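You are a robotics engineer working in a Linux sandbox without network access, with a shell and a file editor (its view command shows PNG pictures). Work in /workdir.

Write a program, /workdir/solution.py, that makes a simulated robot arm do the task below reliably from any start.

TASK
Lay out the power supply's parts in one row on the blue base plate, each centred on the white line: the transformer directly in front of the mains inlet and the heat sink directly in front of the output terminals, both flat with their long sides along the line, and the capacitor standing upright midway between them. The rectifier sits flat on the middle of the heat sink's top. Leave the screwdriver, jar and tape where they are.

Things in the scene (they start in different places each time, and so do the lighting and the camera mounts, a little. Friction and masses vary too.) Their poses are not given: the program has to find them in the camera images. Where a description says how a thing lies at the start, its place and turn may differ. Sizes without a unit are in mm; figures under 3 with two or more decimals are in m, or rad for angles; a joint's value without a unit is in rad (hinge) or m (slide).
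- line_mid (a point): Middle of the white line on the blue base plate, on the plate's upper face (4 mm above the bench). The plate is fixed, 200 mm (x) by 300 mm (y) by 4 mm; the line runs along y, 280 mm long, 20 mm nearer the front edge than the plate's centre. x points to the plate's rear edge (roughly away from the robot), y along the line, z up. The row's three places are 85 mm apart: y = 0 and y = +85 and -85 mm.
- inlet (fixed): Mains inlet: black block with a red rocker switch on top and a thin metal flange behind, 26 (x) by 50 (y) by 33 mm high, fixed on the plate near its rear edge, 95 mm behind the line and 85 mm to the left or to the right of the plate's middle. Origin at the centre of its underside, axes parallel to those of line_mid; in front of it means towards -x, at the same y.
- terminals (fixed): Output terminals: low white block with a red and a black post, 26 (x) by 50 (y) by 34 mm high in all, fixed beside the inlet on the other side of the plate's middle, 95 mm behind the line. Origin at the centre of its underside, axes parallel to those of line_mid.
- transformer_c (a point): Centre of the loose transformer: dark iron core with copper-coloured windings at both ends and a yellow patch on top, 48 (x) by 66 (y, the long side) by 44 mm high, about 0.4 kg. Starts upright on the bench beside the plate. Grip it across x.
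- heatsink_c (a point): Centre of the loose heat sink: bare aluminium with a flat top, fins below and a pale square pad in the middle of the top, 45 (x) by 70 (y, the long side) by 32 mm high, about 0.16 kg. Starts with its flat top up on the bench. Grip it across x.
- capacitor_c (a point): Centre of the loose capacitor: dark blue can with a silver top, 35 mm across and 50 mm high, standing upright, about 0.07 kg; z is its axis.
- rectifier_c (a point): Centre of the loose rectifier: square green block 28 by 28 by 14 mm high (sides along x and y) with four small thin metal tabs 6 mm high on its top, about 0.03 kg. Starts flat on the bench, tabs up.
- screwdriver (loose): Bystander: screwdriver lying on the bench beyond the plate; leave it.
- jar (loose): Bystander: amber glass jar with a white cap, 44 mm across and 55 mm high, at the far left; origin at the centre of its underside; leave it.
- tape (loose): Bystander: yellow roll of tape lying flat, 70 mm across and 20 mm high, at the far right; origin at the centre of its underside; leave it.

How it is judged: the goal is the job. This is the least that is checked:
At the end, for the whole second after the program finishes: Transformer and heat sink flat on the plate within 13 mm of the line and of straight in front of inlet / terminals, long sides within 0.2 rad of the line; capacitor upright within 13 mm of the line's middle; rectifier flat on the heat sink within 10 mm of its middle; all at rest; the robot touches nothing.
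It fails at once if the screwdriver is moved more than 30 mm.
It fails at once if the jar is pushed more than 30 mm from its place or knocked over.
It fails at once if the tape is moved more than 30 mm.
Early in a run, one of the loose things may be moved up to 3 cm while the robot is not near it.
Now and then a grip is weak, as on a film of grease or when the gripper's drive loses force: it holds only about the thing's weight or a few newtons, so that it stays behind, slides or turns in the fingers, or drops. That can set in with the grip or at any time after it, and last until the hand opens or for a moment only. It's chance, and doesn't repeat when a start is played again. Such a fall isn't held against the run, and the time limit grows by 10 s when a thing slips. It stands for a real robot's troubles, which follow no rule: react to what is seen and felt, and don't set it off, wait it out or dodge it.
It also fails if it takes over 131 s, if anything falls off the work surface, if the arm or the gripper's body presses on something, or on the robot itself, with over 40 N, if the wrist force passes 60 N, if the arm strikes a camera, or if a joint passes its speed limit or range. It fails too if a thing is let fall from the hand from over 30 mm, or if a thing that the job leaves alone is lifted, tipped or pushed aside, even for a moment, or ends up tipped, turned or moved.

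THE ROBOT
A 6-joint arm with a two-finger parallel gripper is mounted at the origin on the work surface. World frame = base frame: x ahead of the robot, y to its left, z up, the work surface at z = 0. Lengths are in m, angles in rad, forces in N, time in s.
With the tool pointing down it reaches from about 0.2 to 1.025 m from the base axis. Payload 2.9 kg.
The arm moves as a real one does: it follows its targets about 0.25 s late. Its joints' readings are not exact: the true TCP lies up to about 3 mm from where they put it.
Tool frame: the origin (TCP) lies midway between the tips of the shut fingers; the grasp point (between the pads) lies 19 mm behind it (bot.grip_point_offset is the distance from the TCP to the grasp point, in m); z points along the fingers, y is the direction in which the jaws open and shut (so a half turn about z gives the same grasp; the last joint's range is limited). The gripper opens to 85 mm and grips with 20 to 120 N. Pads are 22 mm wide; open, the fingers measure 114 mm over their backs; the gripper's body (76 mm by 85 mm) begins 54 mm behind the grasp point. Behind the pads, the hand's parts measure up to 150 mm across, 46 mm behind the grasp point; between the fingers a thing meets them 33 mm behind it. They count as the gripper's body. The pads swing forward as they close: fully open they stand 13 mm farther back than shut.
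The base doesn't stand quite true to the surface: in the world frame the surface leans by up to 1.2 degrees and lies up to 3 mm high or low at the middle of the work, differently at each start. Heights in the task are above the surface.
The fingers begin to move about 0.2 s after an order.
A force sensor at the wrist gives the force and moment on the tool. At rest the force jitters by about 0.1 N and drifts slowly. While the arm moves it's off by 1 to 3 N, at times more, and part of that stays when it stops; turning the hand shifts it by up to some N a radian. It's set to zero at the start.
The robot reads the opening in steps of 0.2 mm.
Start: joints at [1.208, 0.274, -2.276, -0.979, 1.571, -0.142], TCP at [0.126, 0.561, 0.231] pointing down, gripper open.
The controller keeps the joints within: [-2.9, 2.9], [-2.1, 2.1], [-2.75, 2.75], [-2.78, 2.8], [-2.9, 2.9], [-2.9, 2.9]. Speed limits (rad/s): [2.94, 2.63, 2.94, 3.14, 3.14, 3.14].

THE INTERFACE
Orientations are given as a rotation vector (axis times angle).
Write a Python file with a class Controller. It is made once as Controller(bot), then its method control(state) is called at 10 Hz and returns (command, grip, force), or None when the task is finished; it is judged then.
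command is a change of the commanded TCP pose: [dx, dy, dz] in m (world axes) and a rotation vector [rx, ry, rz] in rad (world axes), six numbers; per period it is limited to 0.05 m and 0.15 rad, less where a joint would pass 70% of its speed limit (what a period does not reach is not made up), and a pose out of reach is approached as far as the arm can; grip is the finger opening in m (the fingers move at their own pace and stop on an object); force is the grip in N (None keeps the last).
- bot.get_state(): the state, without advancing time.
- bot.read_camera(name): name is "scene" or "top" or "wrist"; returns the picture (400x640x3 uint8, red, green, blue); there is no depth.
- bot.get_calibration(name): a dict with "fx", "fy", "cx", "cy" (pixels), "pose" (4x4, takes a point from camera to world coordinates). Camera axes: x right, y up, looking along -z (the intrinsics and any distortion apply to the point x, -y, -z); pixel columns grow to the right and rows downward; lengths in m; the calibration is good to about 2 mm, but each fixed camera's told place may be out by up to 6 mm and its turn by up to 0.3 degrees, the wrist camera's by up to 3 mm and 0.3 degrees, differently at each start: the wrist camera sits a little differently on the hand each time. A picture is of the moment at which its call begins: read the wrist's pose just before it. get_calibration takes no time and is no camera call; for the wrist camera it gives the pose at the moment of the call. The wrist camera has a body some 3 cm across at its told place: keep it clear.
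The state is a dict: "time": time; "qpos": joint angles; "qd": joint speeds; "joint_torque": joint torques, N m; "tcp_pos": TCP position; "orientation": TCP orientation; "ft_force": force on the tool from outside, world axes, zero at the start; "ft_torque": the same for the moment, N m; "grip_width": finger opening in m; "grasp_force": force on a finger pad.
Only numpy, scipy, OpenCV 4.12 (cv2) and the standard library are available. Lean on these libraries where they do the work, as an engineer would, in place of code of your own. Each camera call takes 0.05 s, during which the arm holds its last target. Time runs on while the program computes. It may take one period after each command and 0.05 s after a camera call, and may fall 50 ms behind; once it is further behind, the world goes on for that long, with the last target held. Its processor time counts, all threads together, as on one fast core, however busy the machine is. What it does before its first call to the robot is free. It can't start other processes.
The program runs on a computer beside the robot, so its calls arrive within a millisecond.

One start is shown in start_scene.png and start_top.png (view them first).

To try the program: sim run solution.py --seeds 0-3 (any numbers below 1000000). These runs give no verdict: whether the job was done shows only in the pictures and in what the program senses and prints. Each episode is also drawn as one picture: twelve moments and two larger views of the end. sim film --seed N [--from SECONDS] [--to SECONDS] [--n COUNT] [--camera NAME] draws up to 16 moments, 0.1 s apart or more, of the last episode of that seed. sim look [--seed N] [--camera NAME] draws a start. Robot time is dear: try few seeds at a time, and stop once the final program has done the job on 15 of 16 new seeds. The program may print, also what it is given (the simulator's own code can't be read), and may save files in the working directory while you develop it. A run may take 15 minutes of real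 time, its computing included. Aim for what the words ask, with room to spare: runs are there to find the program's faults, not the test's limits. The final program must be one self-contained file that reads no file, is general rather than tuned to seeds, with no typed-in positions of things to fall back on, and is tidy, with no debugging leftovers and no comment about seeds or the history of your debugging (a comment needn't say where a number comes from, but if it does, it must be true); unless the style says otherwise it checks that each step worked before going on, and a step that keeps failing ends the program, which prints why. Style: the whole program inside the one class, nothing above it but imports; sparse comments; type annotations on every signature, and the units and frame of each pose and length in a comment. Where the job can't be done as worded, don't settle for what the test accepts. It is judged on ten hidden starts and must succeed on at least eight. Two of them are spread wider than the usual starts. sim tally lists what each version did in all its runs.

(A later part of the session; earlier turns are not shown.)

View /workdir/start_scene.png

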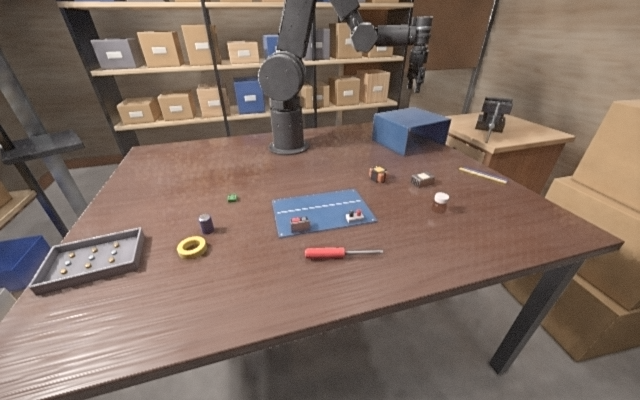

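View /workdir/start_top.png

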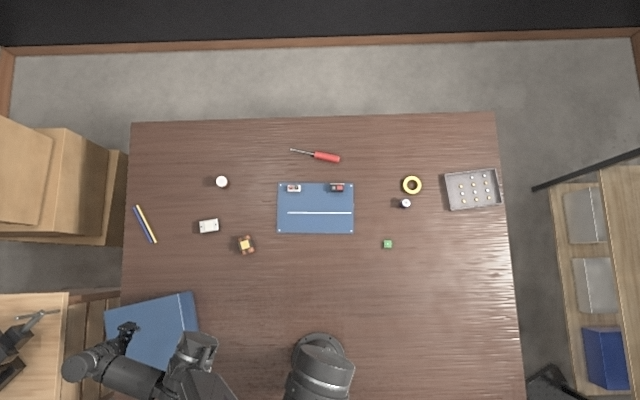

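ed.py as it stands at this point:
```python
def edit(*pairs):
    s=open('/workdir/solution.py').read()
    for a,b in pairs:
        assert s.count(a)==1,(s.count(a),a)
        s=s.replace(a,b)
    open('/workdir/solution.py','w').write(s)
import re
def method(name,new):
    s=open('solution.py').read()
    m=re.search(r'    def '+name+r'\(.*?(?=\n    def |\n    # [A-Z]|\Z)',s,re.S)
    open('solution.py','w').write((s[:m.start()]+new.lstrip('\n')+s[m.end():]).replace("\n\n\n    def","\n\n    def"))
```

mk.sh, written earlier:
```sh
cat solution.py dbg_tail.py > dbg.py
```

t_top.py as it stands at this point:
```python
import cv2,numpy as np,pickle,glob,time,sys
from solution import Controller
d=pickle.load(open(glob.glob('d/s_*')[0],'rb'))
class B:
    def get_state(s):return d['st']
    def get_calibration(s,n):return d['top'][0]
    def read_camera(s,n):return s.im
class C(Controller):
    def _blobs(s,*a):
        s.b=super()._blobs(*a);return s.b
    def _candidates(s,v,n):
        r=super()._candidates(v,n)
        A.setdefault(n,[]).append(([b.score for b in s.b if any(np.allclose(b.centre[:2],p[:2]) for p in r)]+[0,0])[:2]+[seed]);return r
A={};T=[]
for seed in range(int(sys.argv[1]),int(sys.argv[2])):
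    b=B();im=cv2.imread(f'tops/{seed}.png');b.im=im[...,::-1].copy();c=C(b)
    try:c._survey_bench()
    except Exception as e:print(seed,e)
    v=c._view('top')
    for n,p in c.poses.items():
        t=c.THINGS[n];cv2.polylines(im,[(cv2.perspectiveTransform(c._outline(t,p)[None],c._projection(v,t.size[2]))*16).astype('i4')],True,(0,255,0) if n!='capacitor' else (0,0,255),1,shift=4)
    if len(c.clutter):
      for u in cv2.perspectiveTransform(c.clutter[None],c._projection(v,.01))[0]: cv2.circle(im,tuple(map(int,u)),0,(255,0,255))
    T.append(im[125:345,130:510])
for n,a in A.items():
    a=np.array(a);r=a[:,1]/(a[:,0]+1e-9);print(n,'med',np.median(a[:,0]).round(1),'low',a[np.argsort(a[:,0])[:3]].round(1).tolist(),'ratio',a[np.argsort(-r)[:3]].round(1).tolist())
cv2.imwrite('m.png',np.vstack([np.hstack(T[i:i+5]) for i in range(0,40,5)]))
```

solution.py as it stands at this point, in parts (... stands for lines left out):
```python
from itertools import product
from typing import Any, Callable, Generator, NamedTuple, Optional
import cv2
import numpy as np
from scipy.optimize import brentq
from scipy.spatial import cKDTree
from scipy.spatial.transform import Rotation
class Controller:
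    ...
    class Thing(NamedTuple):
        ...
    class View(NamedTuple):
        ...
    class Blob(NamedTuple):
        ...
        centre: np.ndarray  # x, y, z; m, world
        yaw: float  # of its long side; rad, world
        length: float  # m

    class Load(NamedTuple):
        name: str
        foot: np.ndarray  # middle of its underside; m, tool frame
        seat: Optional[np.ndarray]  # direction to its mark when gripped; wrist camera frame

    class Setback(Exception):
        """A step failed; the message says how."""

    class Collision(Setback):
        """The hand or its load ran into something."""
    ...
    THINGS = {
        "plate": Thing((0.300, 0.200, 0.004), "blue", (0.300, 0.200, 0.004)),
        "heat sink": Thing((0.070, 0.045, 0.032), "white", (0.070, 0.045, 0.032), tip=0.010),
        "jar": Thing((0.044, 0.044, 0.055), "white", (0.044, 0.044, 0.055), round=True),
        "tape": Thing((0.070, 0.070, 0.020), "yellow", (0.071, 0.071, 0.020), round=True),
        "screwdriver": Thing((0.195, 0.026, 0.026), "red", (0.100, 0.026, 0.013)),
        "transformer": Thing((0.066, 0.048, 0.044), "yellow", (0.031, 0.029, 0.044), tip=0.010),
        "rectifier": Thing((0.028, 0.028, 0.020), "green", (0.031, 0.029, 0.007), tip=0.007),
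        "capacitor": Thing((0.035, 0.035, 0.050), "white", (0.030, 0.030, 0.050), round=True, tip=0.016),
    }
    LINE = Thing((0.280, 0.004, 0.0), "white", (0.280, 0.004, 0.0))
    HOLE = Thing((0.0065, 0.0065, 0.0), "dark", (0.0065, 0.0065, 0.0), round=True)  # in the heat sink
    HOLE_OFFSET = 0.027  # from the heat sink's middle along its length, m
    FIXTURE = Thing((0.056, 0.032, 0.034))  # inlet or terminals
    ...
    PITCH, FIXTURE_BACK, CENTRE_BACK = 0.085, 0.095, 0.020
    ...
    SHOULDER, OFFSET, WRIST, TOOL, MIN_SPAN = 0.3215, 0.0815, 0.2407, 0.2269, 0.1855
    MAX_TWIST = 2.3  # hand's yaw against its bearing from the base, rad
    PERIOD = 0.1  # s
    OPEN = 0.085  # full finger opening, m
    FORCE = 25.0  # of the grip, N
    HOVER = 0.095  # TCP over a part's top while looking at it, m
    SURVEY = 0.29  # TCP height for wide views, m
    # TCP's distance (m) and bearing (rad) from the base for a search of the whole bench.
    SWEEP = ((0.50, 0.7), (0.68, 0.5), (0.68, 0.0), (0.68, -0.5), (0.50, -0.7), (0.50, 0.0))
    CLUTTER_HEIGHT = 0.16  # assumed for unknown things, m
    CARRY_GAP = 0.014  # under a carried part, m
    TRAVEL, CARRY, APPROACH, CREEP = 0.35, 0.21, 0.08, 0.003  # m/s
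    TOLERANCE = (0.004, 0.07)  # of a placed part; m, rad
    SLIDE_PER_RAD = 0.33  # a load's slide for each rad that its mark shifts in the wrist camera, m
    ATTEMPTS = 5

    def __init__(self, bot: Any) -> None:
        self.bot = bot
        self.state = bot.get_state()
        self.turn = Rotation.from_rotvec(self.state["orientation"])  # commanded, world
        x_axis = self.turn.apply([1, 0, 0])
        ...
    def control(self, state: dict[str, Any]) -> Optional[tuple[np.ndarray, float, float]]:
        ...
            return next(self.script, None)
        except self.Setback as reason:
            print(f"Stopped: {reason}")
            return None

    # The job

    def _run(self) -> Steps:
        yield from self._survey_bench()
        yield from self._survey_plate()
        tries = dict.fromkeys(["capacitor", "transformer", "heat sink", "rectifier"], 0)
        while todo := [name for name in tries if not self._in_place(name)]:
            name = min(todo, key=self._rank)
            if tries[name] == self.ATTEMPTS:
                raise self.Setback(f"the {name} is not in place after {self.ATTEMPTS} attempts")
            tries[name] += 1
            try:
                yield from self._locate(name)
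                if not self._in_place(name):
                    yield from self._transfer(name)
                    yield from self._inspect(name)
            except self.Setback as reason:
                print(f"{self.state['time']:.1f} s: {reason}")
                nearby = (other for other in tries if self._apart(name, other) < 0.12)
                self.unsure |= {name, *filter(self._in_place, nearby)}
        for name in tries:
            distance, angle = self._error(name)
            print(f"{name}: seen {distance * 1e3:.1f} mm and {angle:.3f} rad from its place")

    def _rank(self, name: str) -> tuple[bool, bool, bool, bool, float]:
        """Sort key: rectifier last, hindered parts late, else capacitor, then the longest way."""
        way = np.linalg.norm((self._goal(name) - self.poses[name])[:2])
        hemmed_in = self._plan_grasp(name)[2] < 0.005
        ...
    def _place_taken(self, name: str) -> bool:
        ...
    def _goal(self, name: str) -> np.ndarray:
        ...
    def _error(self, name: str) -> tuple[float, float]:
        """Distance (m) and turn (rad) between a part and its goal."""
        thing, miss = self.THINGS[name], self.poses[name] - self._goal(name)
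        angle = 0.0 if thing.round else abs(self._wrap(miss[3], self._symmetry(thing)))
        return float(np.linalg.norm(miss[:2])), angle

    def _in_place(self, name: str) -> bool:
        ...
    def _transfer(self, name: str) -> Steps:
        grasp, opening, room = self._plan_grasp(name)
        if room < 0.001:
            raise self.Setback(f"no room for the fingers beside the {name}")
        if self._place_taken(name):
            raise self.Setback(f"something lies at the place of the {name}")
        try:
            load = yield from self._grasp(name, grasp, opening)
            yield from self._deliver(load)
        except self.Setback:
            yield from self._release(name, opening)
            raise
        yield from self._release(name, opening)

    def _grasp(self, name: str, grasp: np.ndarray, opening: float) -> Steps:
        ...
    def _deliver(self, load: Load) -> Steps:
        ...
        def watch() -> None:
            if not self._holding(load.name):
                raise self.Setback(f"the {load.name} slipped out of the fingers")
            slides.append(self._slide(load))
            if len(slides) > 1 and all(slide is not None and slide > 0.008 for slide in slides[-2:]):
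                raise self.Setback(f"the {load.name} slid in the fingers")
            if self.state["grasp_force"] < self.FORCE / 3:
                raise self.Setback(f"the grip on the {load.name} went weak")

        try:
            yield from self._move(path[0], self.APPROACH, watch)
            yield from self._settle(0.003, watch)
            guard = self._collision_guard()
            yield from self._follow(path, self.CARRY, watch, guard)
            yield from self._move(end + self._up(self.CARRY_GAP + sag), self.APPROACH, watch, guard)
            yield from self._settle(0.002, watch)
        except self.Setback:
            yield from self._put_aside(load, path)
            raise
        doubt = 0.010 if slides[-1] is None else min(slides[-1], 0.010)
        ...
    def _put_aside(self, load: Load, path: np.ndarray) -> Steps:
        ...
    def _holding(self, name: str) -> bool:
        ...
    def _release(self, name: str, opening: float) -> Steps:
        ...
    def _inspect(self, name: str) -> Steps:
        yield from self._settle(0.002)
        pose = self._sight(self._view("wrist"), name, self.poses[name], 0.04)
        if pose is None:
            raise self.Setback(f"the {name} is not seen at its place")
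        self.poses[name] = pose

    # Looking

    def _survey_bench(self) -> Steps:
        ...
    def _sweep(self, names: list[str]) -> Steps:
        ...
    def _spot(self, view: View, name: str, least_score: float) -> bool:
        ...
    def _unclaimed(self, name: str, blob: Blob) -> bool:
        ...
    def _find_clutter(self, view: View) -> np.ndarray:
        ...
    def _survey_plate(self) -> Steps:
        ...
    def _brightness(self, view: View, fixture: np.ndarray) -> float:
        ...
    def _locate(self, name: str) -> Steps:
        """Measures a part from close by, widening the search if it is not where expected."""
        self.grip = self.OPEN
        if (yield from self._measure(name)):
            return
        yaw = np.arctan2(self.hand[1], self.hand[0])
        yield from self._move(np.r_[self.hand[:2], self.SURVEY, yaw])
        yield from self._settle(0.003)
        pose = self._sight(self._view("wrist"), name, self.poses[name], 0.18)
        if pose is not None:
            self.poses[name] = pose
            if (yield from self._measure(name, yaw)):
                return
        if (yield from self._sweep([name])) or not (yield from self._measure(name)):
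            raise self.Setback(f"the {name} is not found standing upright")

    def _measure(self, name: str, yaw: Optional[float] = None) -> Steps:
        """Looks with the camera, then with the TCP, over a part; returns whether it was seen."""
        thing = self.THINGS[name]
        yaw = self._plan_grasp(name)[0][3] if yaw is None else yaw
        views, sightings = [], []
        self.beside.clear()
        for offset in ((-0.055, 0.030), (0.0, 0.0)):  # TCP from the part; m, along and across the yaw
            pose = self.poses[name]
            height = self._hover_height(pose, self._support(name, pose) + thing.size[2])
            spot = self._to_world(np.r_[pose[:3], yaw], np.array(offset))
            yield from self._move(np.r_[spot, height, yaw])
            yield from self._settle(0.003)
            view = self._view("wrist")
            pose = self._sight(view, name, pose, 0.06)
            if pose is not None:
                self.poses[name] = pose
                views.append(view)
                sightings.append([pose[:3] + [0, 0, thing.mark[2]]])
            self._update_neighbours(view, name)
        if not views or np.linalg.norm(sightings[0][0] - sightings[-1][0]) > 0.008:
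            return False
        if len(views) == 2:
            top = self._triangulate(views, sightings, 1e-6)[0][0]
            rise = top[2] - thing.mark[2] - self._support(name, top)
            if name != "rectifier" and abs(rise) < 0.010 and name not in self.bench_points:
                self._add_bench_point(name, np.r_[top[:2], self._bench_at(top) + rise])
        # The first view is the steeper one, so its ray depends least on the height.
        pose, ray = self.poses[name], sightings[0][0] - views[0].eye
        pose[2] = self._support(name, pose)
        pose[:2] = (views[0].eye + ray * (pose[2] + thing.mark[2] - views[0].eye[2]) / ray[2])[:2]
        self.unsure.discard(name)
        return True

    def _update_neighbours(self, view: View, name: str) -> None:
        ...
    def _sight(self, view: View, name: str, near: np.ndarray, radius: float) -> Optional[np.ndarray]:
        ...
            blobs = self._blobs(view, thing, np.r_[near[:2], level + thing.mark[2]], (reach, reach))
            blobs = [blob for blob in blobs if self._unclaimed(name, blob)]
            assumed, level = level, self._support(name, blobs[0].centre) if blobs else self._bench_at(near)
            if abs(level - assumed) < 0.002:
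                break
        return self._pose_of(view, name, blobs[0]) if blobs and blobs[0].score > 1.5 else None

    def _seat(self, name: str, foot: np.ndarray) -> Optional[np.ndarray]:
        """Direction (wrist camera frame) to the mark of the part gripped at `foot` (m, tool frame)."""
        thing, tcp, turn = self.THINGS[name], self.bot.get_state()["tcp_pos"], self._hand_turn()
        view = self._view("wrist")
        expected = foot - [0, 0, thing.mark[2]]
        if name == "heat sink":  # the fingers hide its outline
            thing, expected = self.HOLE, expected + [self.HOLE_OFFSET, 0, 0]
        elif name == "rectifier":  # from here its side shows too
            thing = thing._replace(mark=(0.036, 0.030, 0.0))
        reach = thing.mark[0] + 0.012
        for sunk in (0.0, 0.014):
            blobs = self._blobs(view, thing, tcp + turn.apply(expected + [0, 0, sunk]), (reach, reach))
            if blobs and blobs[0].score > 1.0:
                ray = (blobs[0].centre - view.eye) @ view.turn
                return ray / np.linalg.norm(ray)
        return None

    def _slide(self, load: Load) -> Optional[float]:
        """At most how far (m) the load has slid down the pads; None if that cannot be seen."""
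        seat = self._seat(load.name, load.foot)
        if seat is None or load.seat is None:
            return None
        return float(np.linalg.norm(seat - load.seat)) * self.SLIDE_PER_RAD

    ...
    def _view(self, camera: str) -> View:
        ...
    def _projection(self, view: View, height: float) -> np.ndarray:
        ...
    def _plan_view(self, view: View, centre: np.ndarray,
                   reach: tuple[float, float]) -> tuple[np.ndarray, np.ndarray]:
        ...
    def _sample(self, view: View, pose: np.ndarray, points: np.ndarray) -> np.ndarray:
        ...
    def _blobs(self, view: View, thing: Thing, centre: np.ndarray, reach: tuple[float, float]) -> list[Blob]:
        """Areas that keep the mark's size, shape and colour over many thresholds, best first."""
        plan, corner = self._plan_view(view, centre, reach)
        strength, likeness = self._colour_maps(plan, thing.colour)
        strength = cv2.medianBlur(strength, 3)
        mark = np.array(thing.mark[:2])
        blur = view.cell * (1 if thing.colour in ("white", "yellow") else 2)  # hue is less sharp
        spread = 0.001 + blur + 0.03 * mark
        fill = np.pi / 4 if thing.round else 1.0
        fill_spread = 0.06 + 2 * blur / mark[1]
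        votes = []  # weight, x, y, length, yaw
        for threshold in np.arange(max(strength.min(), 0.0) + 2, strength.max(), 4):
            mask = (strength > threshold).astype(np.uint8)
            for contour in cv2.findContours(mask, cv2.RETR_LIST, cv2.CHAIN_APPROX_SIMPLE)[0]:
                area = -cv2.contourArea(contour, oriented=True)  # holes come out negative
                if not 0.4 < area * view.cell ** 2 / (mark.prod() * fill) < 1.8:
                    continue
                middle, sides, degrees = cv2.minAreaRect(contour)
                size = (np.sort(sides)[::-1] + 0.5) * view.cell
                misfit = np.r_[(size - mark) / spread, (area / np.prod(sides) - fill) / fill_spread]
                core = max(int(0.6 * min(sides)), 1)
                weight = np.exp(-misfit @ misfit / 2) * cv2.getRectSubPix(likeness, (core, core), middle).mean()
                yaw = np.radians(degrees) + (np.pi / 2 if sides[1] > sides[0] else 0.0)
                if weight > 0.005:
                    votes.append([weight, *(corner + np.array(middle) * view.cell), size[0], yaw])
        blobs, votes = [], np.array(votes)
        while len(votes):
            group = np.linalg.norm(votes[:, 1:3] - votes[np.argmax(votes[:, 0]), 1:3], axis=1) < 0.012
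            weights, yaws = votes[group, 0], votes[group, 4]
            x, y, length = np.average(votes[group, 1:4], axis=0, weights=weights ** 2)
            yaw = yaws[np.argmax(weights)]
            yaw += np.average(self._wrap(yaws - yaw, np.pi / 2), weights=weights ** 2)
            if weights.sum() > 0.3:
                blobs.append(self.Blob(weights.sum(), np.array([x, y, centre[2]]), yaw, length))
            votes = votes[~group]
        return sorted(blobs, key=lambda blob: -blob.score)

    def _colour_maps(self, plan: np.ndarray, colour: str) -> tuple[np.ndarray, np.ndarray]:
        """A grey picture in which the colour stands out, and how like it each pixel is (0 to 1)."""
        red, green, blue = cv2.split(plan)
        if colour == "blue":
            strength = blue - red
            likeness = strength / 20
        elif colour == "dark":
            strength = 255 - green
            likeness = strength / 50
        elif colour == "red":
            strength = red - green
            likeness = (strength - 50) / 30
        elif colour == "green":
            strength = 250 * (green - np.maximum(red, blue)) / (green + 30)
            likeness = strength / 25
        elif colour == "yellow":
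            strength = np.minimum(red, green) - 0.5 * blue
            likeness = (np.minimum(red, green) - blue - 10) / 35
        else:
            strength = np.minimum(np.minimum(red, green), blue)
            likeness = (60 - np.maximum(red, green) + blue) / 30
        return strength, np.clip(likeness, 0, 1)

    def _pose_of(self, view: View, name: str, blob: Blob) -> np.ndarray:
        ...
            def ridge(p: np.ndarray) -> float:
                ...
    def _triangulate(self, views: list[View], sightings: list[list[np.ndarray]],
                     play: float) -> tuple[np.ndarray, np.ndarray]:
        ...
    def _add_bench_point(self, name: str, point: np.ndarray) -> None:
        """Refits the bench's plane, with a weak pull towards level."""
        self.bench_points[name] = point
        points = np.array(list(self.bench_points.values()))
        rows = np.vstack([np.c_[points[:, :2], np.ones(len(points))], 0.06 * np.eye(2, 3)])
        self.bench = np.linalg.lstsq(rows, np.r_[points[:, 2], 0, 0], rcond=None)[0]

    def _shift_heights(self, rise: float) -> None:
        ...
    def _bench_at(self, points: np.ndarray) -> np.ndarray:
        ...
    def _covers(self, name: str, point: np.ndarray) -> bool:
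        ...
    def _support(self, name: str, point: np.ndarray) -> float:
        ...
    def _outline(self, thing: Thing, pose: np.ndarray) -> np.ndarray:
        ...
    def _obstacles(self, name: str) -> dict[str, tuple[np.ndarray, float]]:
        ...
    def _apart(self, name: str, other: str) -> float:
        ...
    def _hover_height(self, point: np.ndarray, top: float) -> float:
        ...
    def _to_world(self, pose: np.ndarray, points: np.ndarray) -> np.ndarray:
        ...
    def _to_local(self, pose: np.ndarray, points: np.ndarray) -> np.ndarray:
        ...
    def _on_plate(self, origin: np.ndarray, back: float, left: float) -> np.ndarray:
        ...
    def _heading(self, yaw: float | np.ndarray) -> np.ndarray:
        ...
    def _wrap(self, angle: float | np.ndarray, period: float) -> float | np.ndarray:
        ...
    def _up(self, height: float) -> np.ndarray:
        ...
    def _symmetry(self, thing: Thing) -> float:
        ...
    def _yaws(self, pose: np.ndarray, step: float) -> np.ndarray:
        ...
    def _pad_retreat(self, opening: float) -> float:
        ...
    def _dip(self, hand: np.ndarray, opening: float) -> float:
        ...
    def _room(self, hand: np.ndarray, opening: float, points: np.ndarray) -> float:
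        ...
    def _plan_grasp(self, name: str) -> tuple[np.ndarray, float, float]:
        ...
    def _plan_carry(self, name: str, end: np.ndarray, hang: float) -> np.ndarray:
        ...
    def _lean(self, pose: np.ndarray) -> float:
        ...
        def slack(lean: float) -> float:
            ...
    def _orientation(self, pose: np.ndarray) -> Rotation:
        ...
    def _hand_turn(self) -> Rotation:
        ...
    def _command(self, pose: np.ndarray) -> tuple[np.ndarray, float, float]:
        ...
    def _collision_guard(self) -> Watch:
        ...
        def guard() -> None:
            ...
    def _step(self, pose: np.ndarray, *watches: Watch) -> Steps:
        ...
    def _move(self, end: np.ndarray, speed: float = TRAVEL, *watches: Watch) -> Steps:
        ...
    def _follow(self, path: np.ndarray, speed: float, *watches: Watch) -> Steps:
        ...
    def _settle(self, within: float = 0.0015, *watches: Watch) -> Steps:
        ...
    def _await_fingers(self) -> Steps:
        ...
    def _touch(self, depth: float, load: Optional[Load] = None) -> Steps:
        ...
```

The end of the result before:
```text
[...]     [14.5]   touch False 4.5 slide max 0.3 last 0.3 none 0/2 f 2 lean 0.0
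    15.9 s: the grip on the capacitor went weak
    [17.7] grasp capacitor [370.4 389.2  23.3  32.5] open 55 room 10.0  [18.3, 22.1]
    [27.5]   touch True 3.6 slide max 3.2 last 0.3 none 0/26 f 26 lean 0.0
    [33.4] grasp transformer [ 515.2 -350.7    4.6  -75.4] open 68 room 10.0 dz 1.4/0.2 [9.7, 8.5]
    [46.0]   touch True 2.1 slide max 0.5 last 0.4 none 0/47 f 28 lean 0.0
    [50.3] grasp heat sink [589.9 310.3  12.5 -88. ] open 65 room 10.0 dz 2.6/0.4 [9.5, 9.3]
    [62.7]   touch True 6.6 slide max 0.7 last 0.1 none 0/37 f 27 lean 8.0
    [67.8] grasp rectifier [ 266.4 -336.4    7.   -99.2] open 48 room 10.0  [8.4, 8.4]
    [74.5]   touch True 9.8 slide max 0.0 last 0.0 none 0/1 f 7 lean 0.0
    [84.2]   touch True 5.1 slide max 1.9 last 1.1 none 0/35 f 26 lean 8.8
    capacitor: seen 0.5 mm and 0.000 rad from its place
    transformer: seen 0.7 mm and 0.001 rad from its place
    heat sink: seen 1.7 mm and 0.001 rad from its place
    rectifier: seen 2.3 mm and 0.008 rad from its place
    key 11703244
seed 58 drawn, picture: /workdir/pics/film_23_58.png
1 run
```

```bash
cd /workdir; python3 - <<'E'
import pickle,cv2,numpy as np
im=[]
for k,ts in ((12279106,[25.8,26.9,40,41,42,55,61,62.5,63.5,65,67,69]),(11814778,[38.4,24.5,25.5,29.5,77]),(11328990,[13]),(11703244,[64.5,87])):
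    V,L=pickle.load(open(f'd/r_{k}.pkl','rb'))
    for t in ts:
        t,v=min(V,key=lambda x:abs(x[0]-t));im.append(cv2.putText(cv2.resize(cv2.imdecode(v[0],1),(480,300),interpolation=cv2.INTER_AREA),f'{t:.1f}',(5,20),0,.7,(255,255,0),2))
cv2.imwrite('m.png',np.vstack([np.hstack(im[i:i+4]) for i in range(0,len(im),4)])[...,::-1])
E
```

View /workdir/m.png

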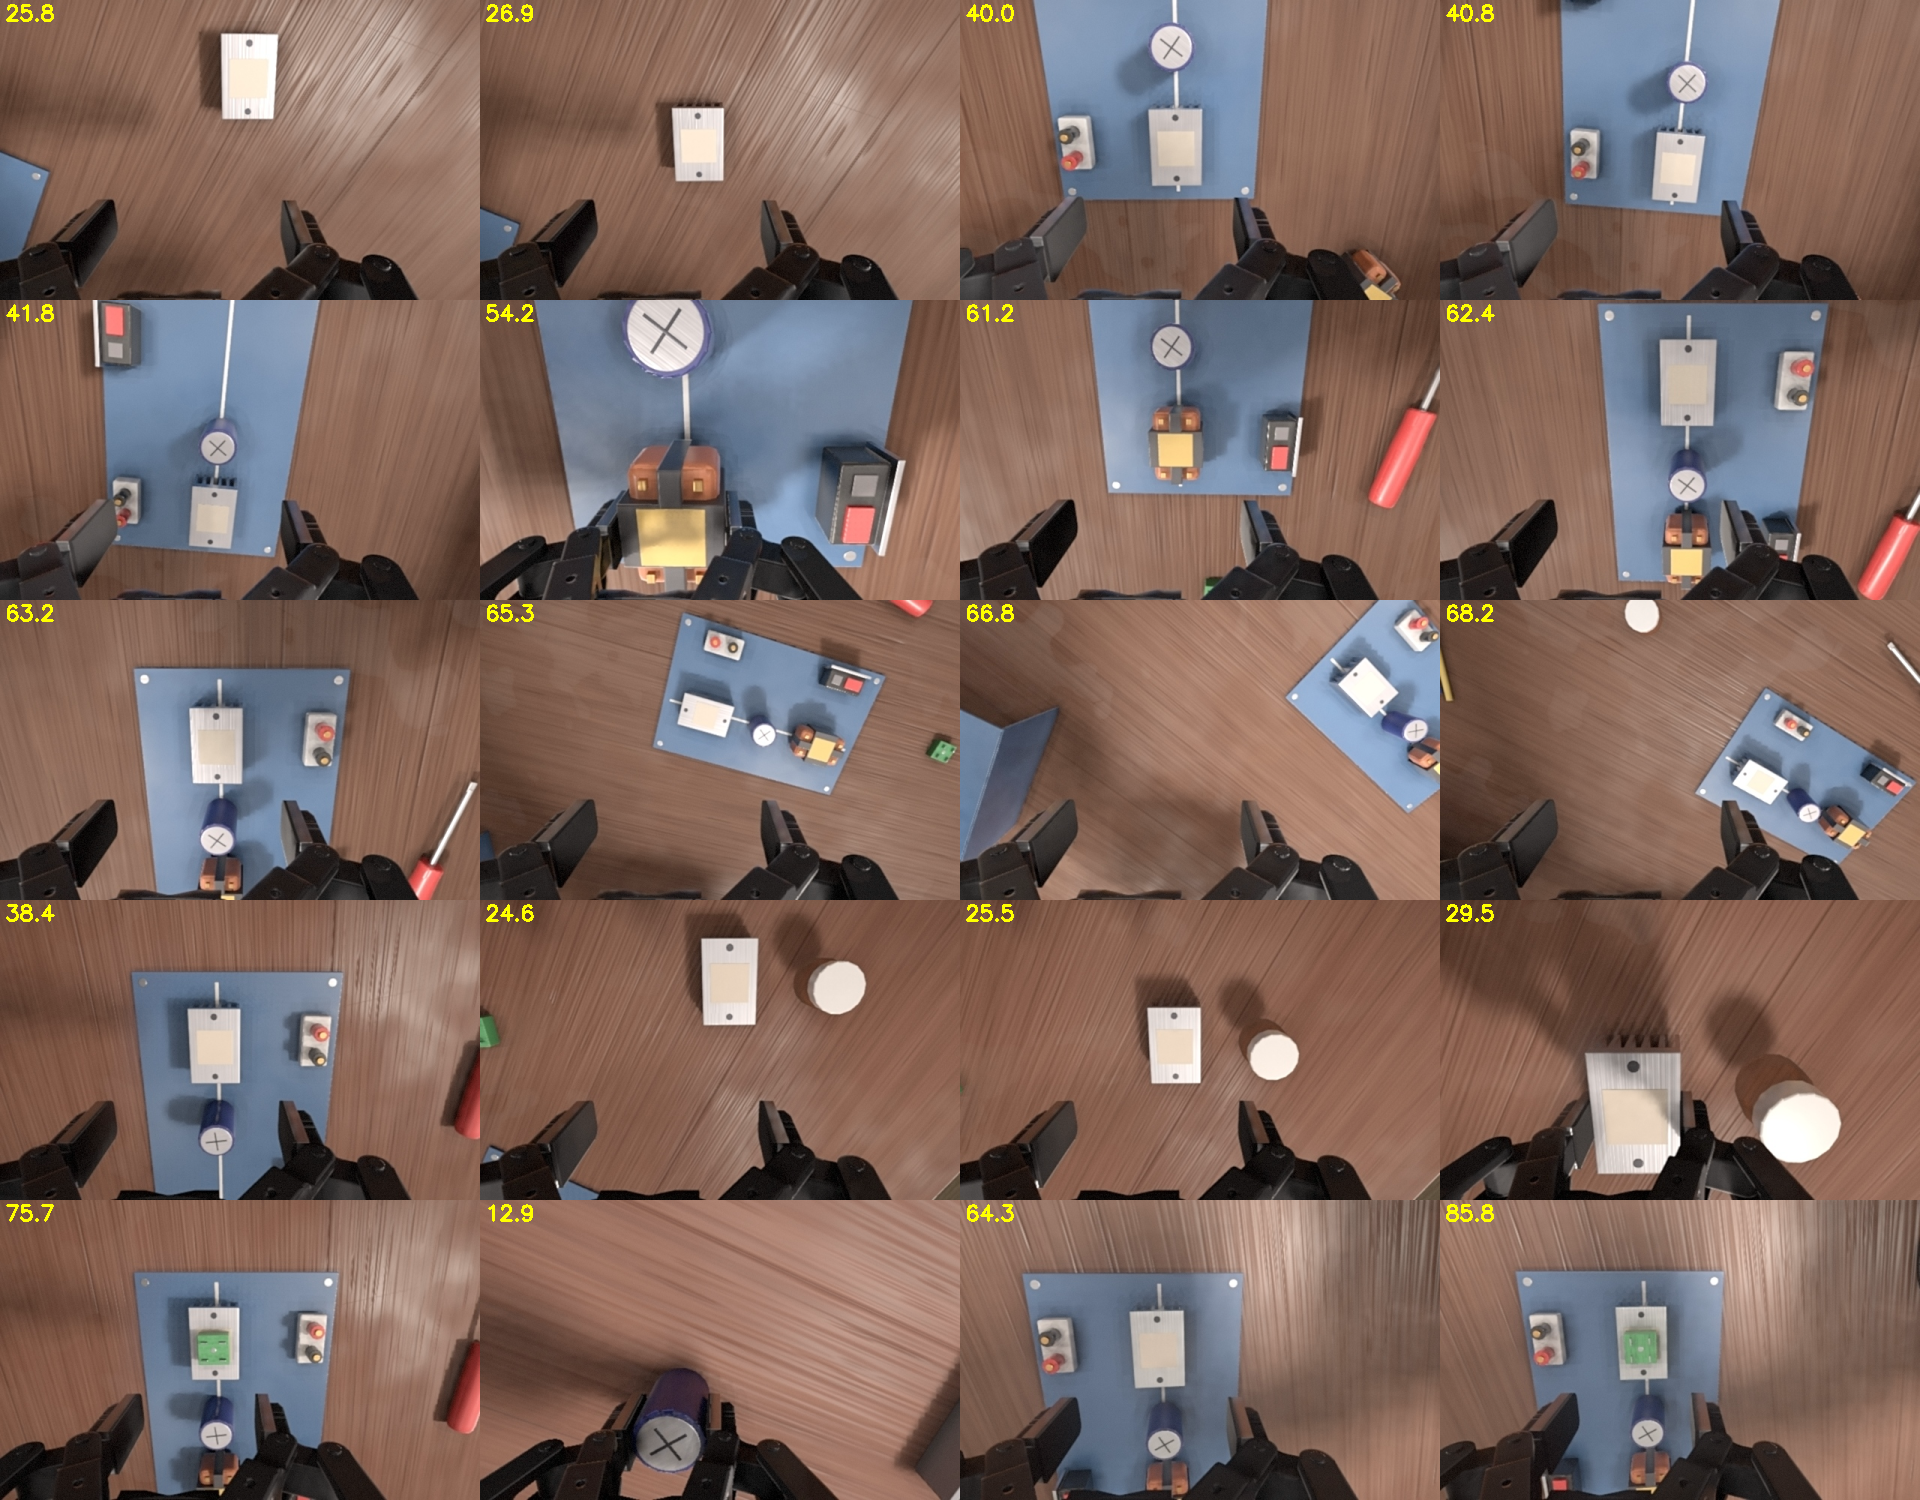

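```bash
cd /workdir; cat > t_w.py <<'E'
import pickle,glob,numpy as np,cv2
from scipy.spatial.transform import Rotation as R
from solution import Controller
np.set_printoptions(precision=1,suppress=True,linewidth=200)
A={}
for f in sorted(glob.glob('d/r_*')):
    V,L=pickle.load(open(f,'rb'));S={round(l[0]['time'],2):l for l in L}
    class B: get_state=lambda s:L[0][0]
    c=Controller(B())
    for t,v in V[4:]:
        s,h,g=S[round(t,2)];v=c.View(cv2.imdecode(v[0],1),*v[1:])
        if g<.0849:
            n={28:'capacitor',41:'transformer'}.get(round(g*1e3))
            if n:
                T=c.THINGS[n];b=c._blobs(v,T,s['tcp_pos']+[0,0,T.mark[2]-T.tip+.001],(.042,.042));A.setdefault('hand '+n,[]).append(b[0].score if b else 0)
        elif h[2]<.2:
            for n in ('capacitor','heat sink','transformer'):
                T=c.THINGS[n]
                if abs(h[2]-.095-.005-T.size[2])<.02:
                    b=c._blobs(v,T,np.r_[h[:2],.005+T.mark[2]],(.11,.11))
                    if b:A.setdefault(n,[]).append(b[0].score)
for n,a in A.items():print(n,len(a),np.percentile(a,[0,5,10,25,50]),'<1:',(np.array(a)<1).sum())
E
python3 t_w.py; python3 - <<'E'
from ed import *
edit(
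('''        mark = np.array(thing.mark[:2])
''','''        mark = np.array(thing.mark[:2])
        if thing.colour == "white" and thing != self.LINE and view.cell <= 0.001:
            # Fill in the capacitor's cross, then cut off the white line and the fins.
            for operation, width in ((cv2.MORPH_CLOSE, 0.002), (cv2.MORPH_OPEN, 0.008)):
                side = round(width / view.cell) + 1
                disc = cv2.getStructuringElement(cv2.MORPH_ELLIPSE, (side, side))
                strength = cv2.morphologyEx(strength, operation, disc)
'''),
("abs(rise) < 0.010","abs(rise) < 0.016"),("0.06 * np.eye(2, 3)","0.08 * np.eye(2, 3)"),
('''        angle = 0.0 if thing.round else abs(self._wrap(miss[3], self._symmetry(thing)))
''','''        angle = abs(self._wrap(miss[3], np.pi)) if thing.size[0] > thing.size[1] else 0.0
'''),
("blobs[0].score > 1.0:","blobs[0].score > 0.6:"),
)
method('_run','''
    def _run(self) -> Steps:
        yield from self._survey_bench()
        yield from self._survey_plate()
        failures = dict.fromkeys(self.PARTS, 0)
        while todo := [name for name in self.PARTS if not self._in_place(name)]:
            name = min(todo, key=self._rank)
            try:
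                yield from self._locate(name)
                if not self._in_place(name):
                    yield from self._transfer(name)
                    yield from self._inspect(name)
            except self.Setback as reason:
                print(f"{self.state['time']:.1f} s: {reason}")
                self.unsure.add(name)
                failures[name] += 1
                if failures[name] == self.ATTEMPTS:
                    raise self.Setback(f"{self.ATTEMPTS} attempts failed; in the last, {reason}") from reason
        for name in self.PARTS:
            print(f"The {name} is seen {self._error(name)[0] * 1e3:.1f} mm from its place.")
''')
edit(
('''        self.poses[name] = pose

    # Looking''','''        self.poses[name] = pose
        if not self._in_place(name):
            raise self.Setback(f"the {name} came to rest off its place")

    # Looking'''),
('''        except self.Setback:
            yield from self._release(name, opening)
''','''        except self.Setback:
            # A falling part may have knocked those near it.
            self.unsure.update(other for other in self.PARTS if self._apart(name, other) < 0.12)
            yield from self._release(name, opening)
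'''),
('''    LINE = ''','''    PARTS = ("capacitor", "transformer", "heat sink", "rectifier")
    LINE = '''),
("ATTEMPTS = 5","ATTEMPTS = 4"),
)
E
echo; python3 t_w.py; sh mk.sh; sim run dbg.py --seeds 31-31
```

```text
capacitor 58 [ 9.4 12.  14.4 17.  18.1] <1: 0
hand capacitor 144 [0.  0.  0.4 3.3 7. ] <1: 19
heat sink 16 [ 1.2  1.3  1.7  2.6 11.4] <1: 0
transformer 27 [0.4 0.4 0.4 8.  9.2] <1: 4
hand transformer 180 [0.  1.8 2.3 3.2 4.7] <1: 9

capacitor 58 [10.  10.2 12.5 13.8 14.9] <1: 0
hand capacitor 144 [0.  0.  0.  2.1 7.1] <1: 26
heat sink 35 [0.5 3.4 4.9 5.2 8.9] <1: 2
transformer 27 [0.4 0.4 0.4 8.  9.2] <1: 4
hand transformer 180 [0.  1.8 2.3 3.2 4.7] <1: 9
seed 31: ran (81.93 s, 0.12 s of it while the program computed)
  peaks (forces smoothed over 0.04 s; joint_speed as a share of its limit): {'wrist_N': 16.34, 'joint_speed': 0.37}
  printed:
    [6.5] line 0.2796 [8.8 9.4] mount [-2.7 -1.  -0.2]
    [9.6] grasp capacitor [541.3 342.6  21.7  21.4] open 55 room 10.0 dz 2.9/0.9 [18.1, 20.0]
    [20.8]   touch True 7.2 slide max 6.5 last 3.9 none 0/26 f 26 lean 0.0
    [26.7] grasp heat sink [ 355.3 -259.7    7.   -62.7] open 65 room 10.0 dz -7.1/-0.6 [12.3, 12.3]
    [38.1]   touch True 2.4 slide max 0.2 last 0.0 none 0/38 f 26 lean 0.0
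    [43.7] grasp transformer [376.6 320.2  11.   52.8] open 68 room 10.0 dz -0.4/-0.1 [11.6, 8.6]
    [57.1]   touch True 12.9 slide max 1.5 last -1.0 none 8/33 f 27 lean 0.0
    [61.5] grasp rectifier [ 608.2 -211.8   10.4   84.7] open 48 room 10.0  [8.8, 8.7]
    [69.0]   touch True 10.2 slide max 0.0 last 0.0 none 0/1 f 6 lean 0.0
    [79.0]   touch True 4.8 slide max 0.7 last 0.7 none 0/35 f 26 lean 0.0
    The capacitor is seen 2.1 mm from its place.
    The transformer is seen 1.9 mm from its place.
    The heat sink is seen 1.4 mm from its place.
    The rectifier is seen 1.5 mm from its place.
    key 12279106
seed 31 drawn, picture: /workdir/pics/film_24_31.png
1 run
```

```bash
cd /workdir; python3 - <<'E'
t=open('t_w.py').read()
t=t.replace("if b else 0)\n","if b else 0)\n                if b and b[0].score>.6:\n                    r=(b[0].centre-v.eye)@v.turn;r/=np.linalg.norm(r);A.setdefault('noise '+n,[]).append(-330*np.linalg.norm(r-ref.setdefault(n,r)));A.setdefault('len '+n,[]).append(b[0].length*1e3)\n                elif len(I)<200: I.append(v.image[230:390,180:340])\n").replace("    c=Controller(B())","    c=Controller(B());ref={}").replace("A={}","A={};I=[]")
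t+="\nI=I[::max(1,len(I)//10)][:10]\nif I:cv2.imwrite('m.png',np.hstack(I)[...,::-1])"
open('t_w.py','w').write(t)
E
python3 t_w.py; python3 - <<'E'
from ed import *
edit(("strength = np.minimum(np.minimum(red, green), blue)","strength = np.minimum(np.minimum(red, green), blue) - 1.5 * np.maximum(blue - red, 0)"))
E
echo; python3 t_w.py; cp m.png m2.png; python3 t_top.py 0 160
```

View /workdir/m2.png

```text
capacitor 35 [ 9.9 12.  12.9 14.7 17. ] <1: 0
hand capacitor 144 [0.  0.  0.  3.  7.2] <1: 24
noise capacitor 123 [-6.7 -4.4 -4.1 -1.5 -0.7] <1: 123
len capacitor 123 [28.4 29.1 29.2 29.4 29.7] <1: 0
heat sink 19 [0.5 0.7 4.1 6.7 8.9] <1: 2
transformer 20 [0.3 0.4 0.4 7.8 9.5] <1: 3
hand transformer 180 [0.  1.8 2.3 3.3 4.9] <1: 9
noise transformer 172 [-2.1 -2.  -1.5 -0.5 -0.2] <1: 172
len transformer 172 [30.2 30.3 30.4 30.6 30.8] <1: 0

capacitor 35 [13.5 16.4 16.9 19.  22.7] <1: 0
hand capacitor 144 [0.  0.  0.5 5.  9.3] <1: 18
noise capacitor 127 [-4.9 -4.6 -2.8 -1.  -0.4] <1: 127
len capacitor 127 [28.8 29.1 29.1 29.3 29.6] <1: 0
heat sink 21 [1.1 1.4 1.6 8.2 9.9] <1: 0
transformer 20 [0.3 0.4 0.4 7.8 9.5] <1: 3
hand transformer 180 [0.  1.8 2.3 3.3 4.9] <1: 9
noise transformer 172 [-2.1 -2.  -1.5 -0.5 -0.2] <1: 172
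len transformer 172 [30.2 30.3 30.4 30.6 30.8] <1: 0
```

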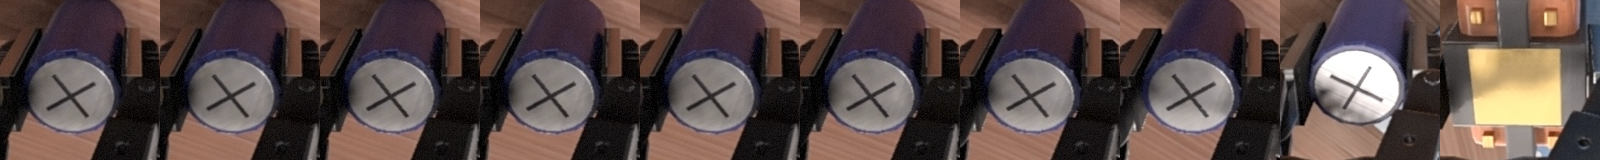

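```bash
cd /workdir; sed -i 's/try:c._survey_bench()/try:assert next(c._survey_bench(),None) is None, set(c.THINGS)-set(c.poses)/' t_top.py; python3 t_top.py 0 160; python3 - <<'E'
from ed import *
edit(("float(np.linalg.norm(seat - load.seat)) * self.SLIDE_PER_RAD","abs(seat - load.seat) * self.SLIDE_PER_RAD"),
("                return ray / np.linalg.norm(ray)","                return float(np.arctan2(ray[1], -ray[2]))"),
('''foot: np.ndarray) -> Optional[np.ndarray]:
        """Direction (wrist camera frame) to the mark of the part''','''foot: np.ndarray) -> Optional[float]:
        """Elevation (rad, wrist camera frame) of the mark of a part'''),
("seat: Optional[np.ndarray]  # direction to its mark when gripped; wrist camera frame","seat: Optional[float]  # elevation of its mark when gripped; rad, wrist camera frame"))
E
cat > inj_tail.py <<'E'
Dbg=Controller
class Controller(Dbg):
    done=set();n=0;cur=None;k=0
    def _deliver(s,l):
        s.cur=l.name;s.n=0
        try: yield from super()._deliver(l)
        finally: s.cur=None
    def control(s,st):
        r=super().control(st);s.n+=1
        if s.cur in DROP and s.cur not in s.done and s.n>=DROP[s.cur] and s.hand[2]-s._bench_at(s.hand)-s.THINGS[s.cur].tip<.02: s.done.add(s.cur);s.k=1;s.P('DROP',s.cur)
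        if s.k>0: s.k-=1; r=(r[0],r[1]+.013,r[2])
        return r
E
sh mk.sh; (cat dbg.py inj_tail.py; echo "DROP={'capacitor':14,'rectifier':13}")>inj.py; sim run inj.py --seeds 8-8;  (cat dbg.py inj_tail.py; echo "DROP={'transformer':20,'heat sink':22}")>inj.py; sim run inj.py --seeds 9-9
```

```text
seed 8: ran (93.97 s, 0.12 s of it while the program computed)
  peaks (forces smoothed over 0.04 s; joint_speed as a share of its limit): {'wrist_N': 16.97, 'joint_speed': 0.37}
  printed:
    [6.5] line 0.2779 [ 8.2 10.7] mount [0.6 0.8 0.4]
    [9.9] grasp capacitor [ 299.6 -376.9   21.4   35.7] open 55 room 10.0 dz -2.1/-0.1 [18.7, 27.2]
    [15.3] DROP capacitor
    [16.1]   touch False 0.3 slide max 19.0 last 19.0 none 0/16 f 22 lean 0.0
    17.5 s: the grip on the capacitor went weak
    [19.4] grasp capacitor [ 352.9 -275.6   21.1   76.5] open 55 room 10.0  [22.3, 29.5]
    [30.5]   touch True 5.3 slide max 0.5 last 0.3 none 0/30 f 26 lean 0.0
    [35.4] grasp heat sink [289.4 334.9  14.1 118.3] open 65 room 10.0 dz 4.5/0.6 [10.6, 8.4]
    [47.5]   touch True 4.7 slide max 0.4 last 0.4 none 0/37 f 27 lean 0.0
    [51.8] grasp transformer [567.4 308.6  12.1  97.4] open 68 room 10.0 dz -2.0/-1.1 [9.9, 8.8]
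    [63.0]   touch True 11.2 slide max 0.2 last -1.0 none 10/23 f 36 lean 0.0
    [68.1] grasp rectifier [ 593.6 -368.1   12.    52.6] open 48 room 10.0  [10.0, 8.5]
    [76.0]   touch True 11.8 slide max 0.0 last 0.0 none 0/1 f 5 lean 0.0
    78.8 s: the arm did not reach its target
    80.8 s: the arm did not reach its target
    [82.3] grasp rectifier [ 593.5 -367.7    8.9   52.6] open 48 room 10.0  [10.2, 6.4]
    [87.9]   touch True 8.6 slide max 0.0 last 0.0 none 0/1 f 6 lean 0.0
    90.7 s: the arm did not reach its target
    92.7 s: the arm did not reach its target
    Stopped: 4 attempts failed; in the last, the arm did not reach its target
    key 12475407
seed 8 drawn, picture: /workdir/pics/film_25_8.png
1 run
seed 9: ran (101.72 s, 0.12 s of it while the program computed)
  peaks (forces smoothed over 0.04 s; joint_speed as a share of its limit): {'wrist_N': 29.76, 'joint_speed': 0.44}
  printed:
    [6.6] line 0.2774 [ 8.5 13.7] mount [-0.8 -0.8  0.2]
    [9.3] grasp capacitor [ 446.4 -274.5   22.7   18.2] open 55 room 10.0 dz -4.0/-0.6 [14.4, 12.5]
    [20.9]   touch True 8.7 slide max 2.7 last 2.2 none 0/26 f 26 lean 0.0
    [25.7] grasp heat sink [362.3 377.1  11.2  75. ] open 65 room 10.0 dz 4.0/0.5 [9.4, 9.2]
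    [31.8] DROP heat sink
    [33.8]   touch False 0.3 slide max 18.0 last 18.0 none 0/24 f 14 lean 0.0
    35.1 s: the grip on the heat sink went weak
    [37.6] grasp transformer [489.7 353.4  11.4 148.7] open 68 room 10.0 dz -1.3/-0.7 [10.9, 10.9]
    [43.9] DROP transformer
    [45.7]   touch True -1.1 slide max 34.1 last 34.1 none 0/22 f 31 lean 0.0
    47.1 s: the grip on the transformer went weak
    [51.8] grasp heat sink [428.9 106.1  13.2  84.9] open 65 room 10.0  [17.1, 21.0, 5.4, 6.1]
    [62.7]   touch True 6.3 slide max 0.3 last 0.2 none 0/26 f 27 lean 0.0
    [67.8] grasp transformer [550.9 128.6  17.4 -74.1] open 68 room 10.0  [9.3, 7.2]
    [77.8]   touch True 4.8 slide max 0.1 last 0.0 none 0/16 f 28 lean 0.0
    [82.0] grasp rectifier [ 631.4 -211.7   15.2 -120.8] open 48 room 10.0  [9.1, 8.5]
    [91.0]   touch True 15.3 slide max 0.0 last 0.0 none 0/1 f 7 lean 0.0
    [98.8]   touch True 3.0 slide max 1.4 last 0.1 none 0/20 f 26 lean 0.0
    The capacitor is seen 1.3 mm from its place.
    The transformer is seen 0.5 mm from its place.
    The heat sink is seen 1.1 mm from its place.
    The rectifier is seen 2.3 mm from its place.
    key 12305757
seed 9 drawn, picture: /workdir/pics/film_26_9.png
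1 run
```

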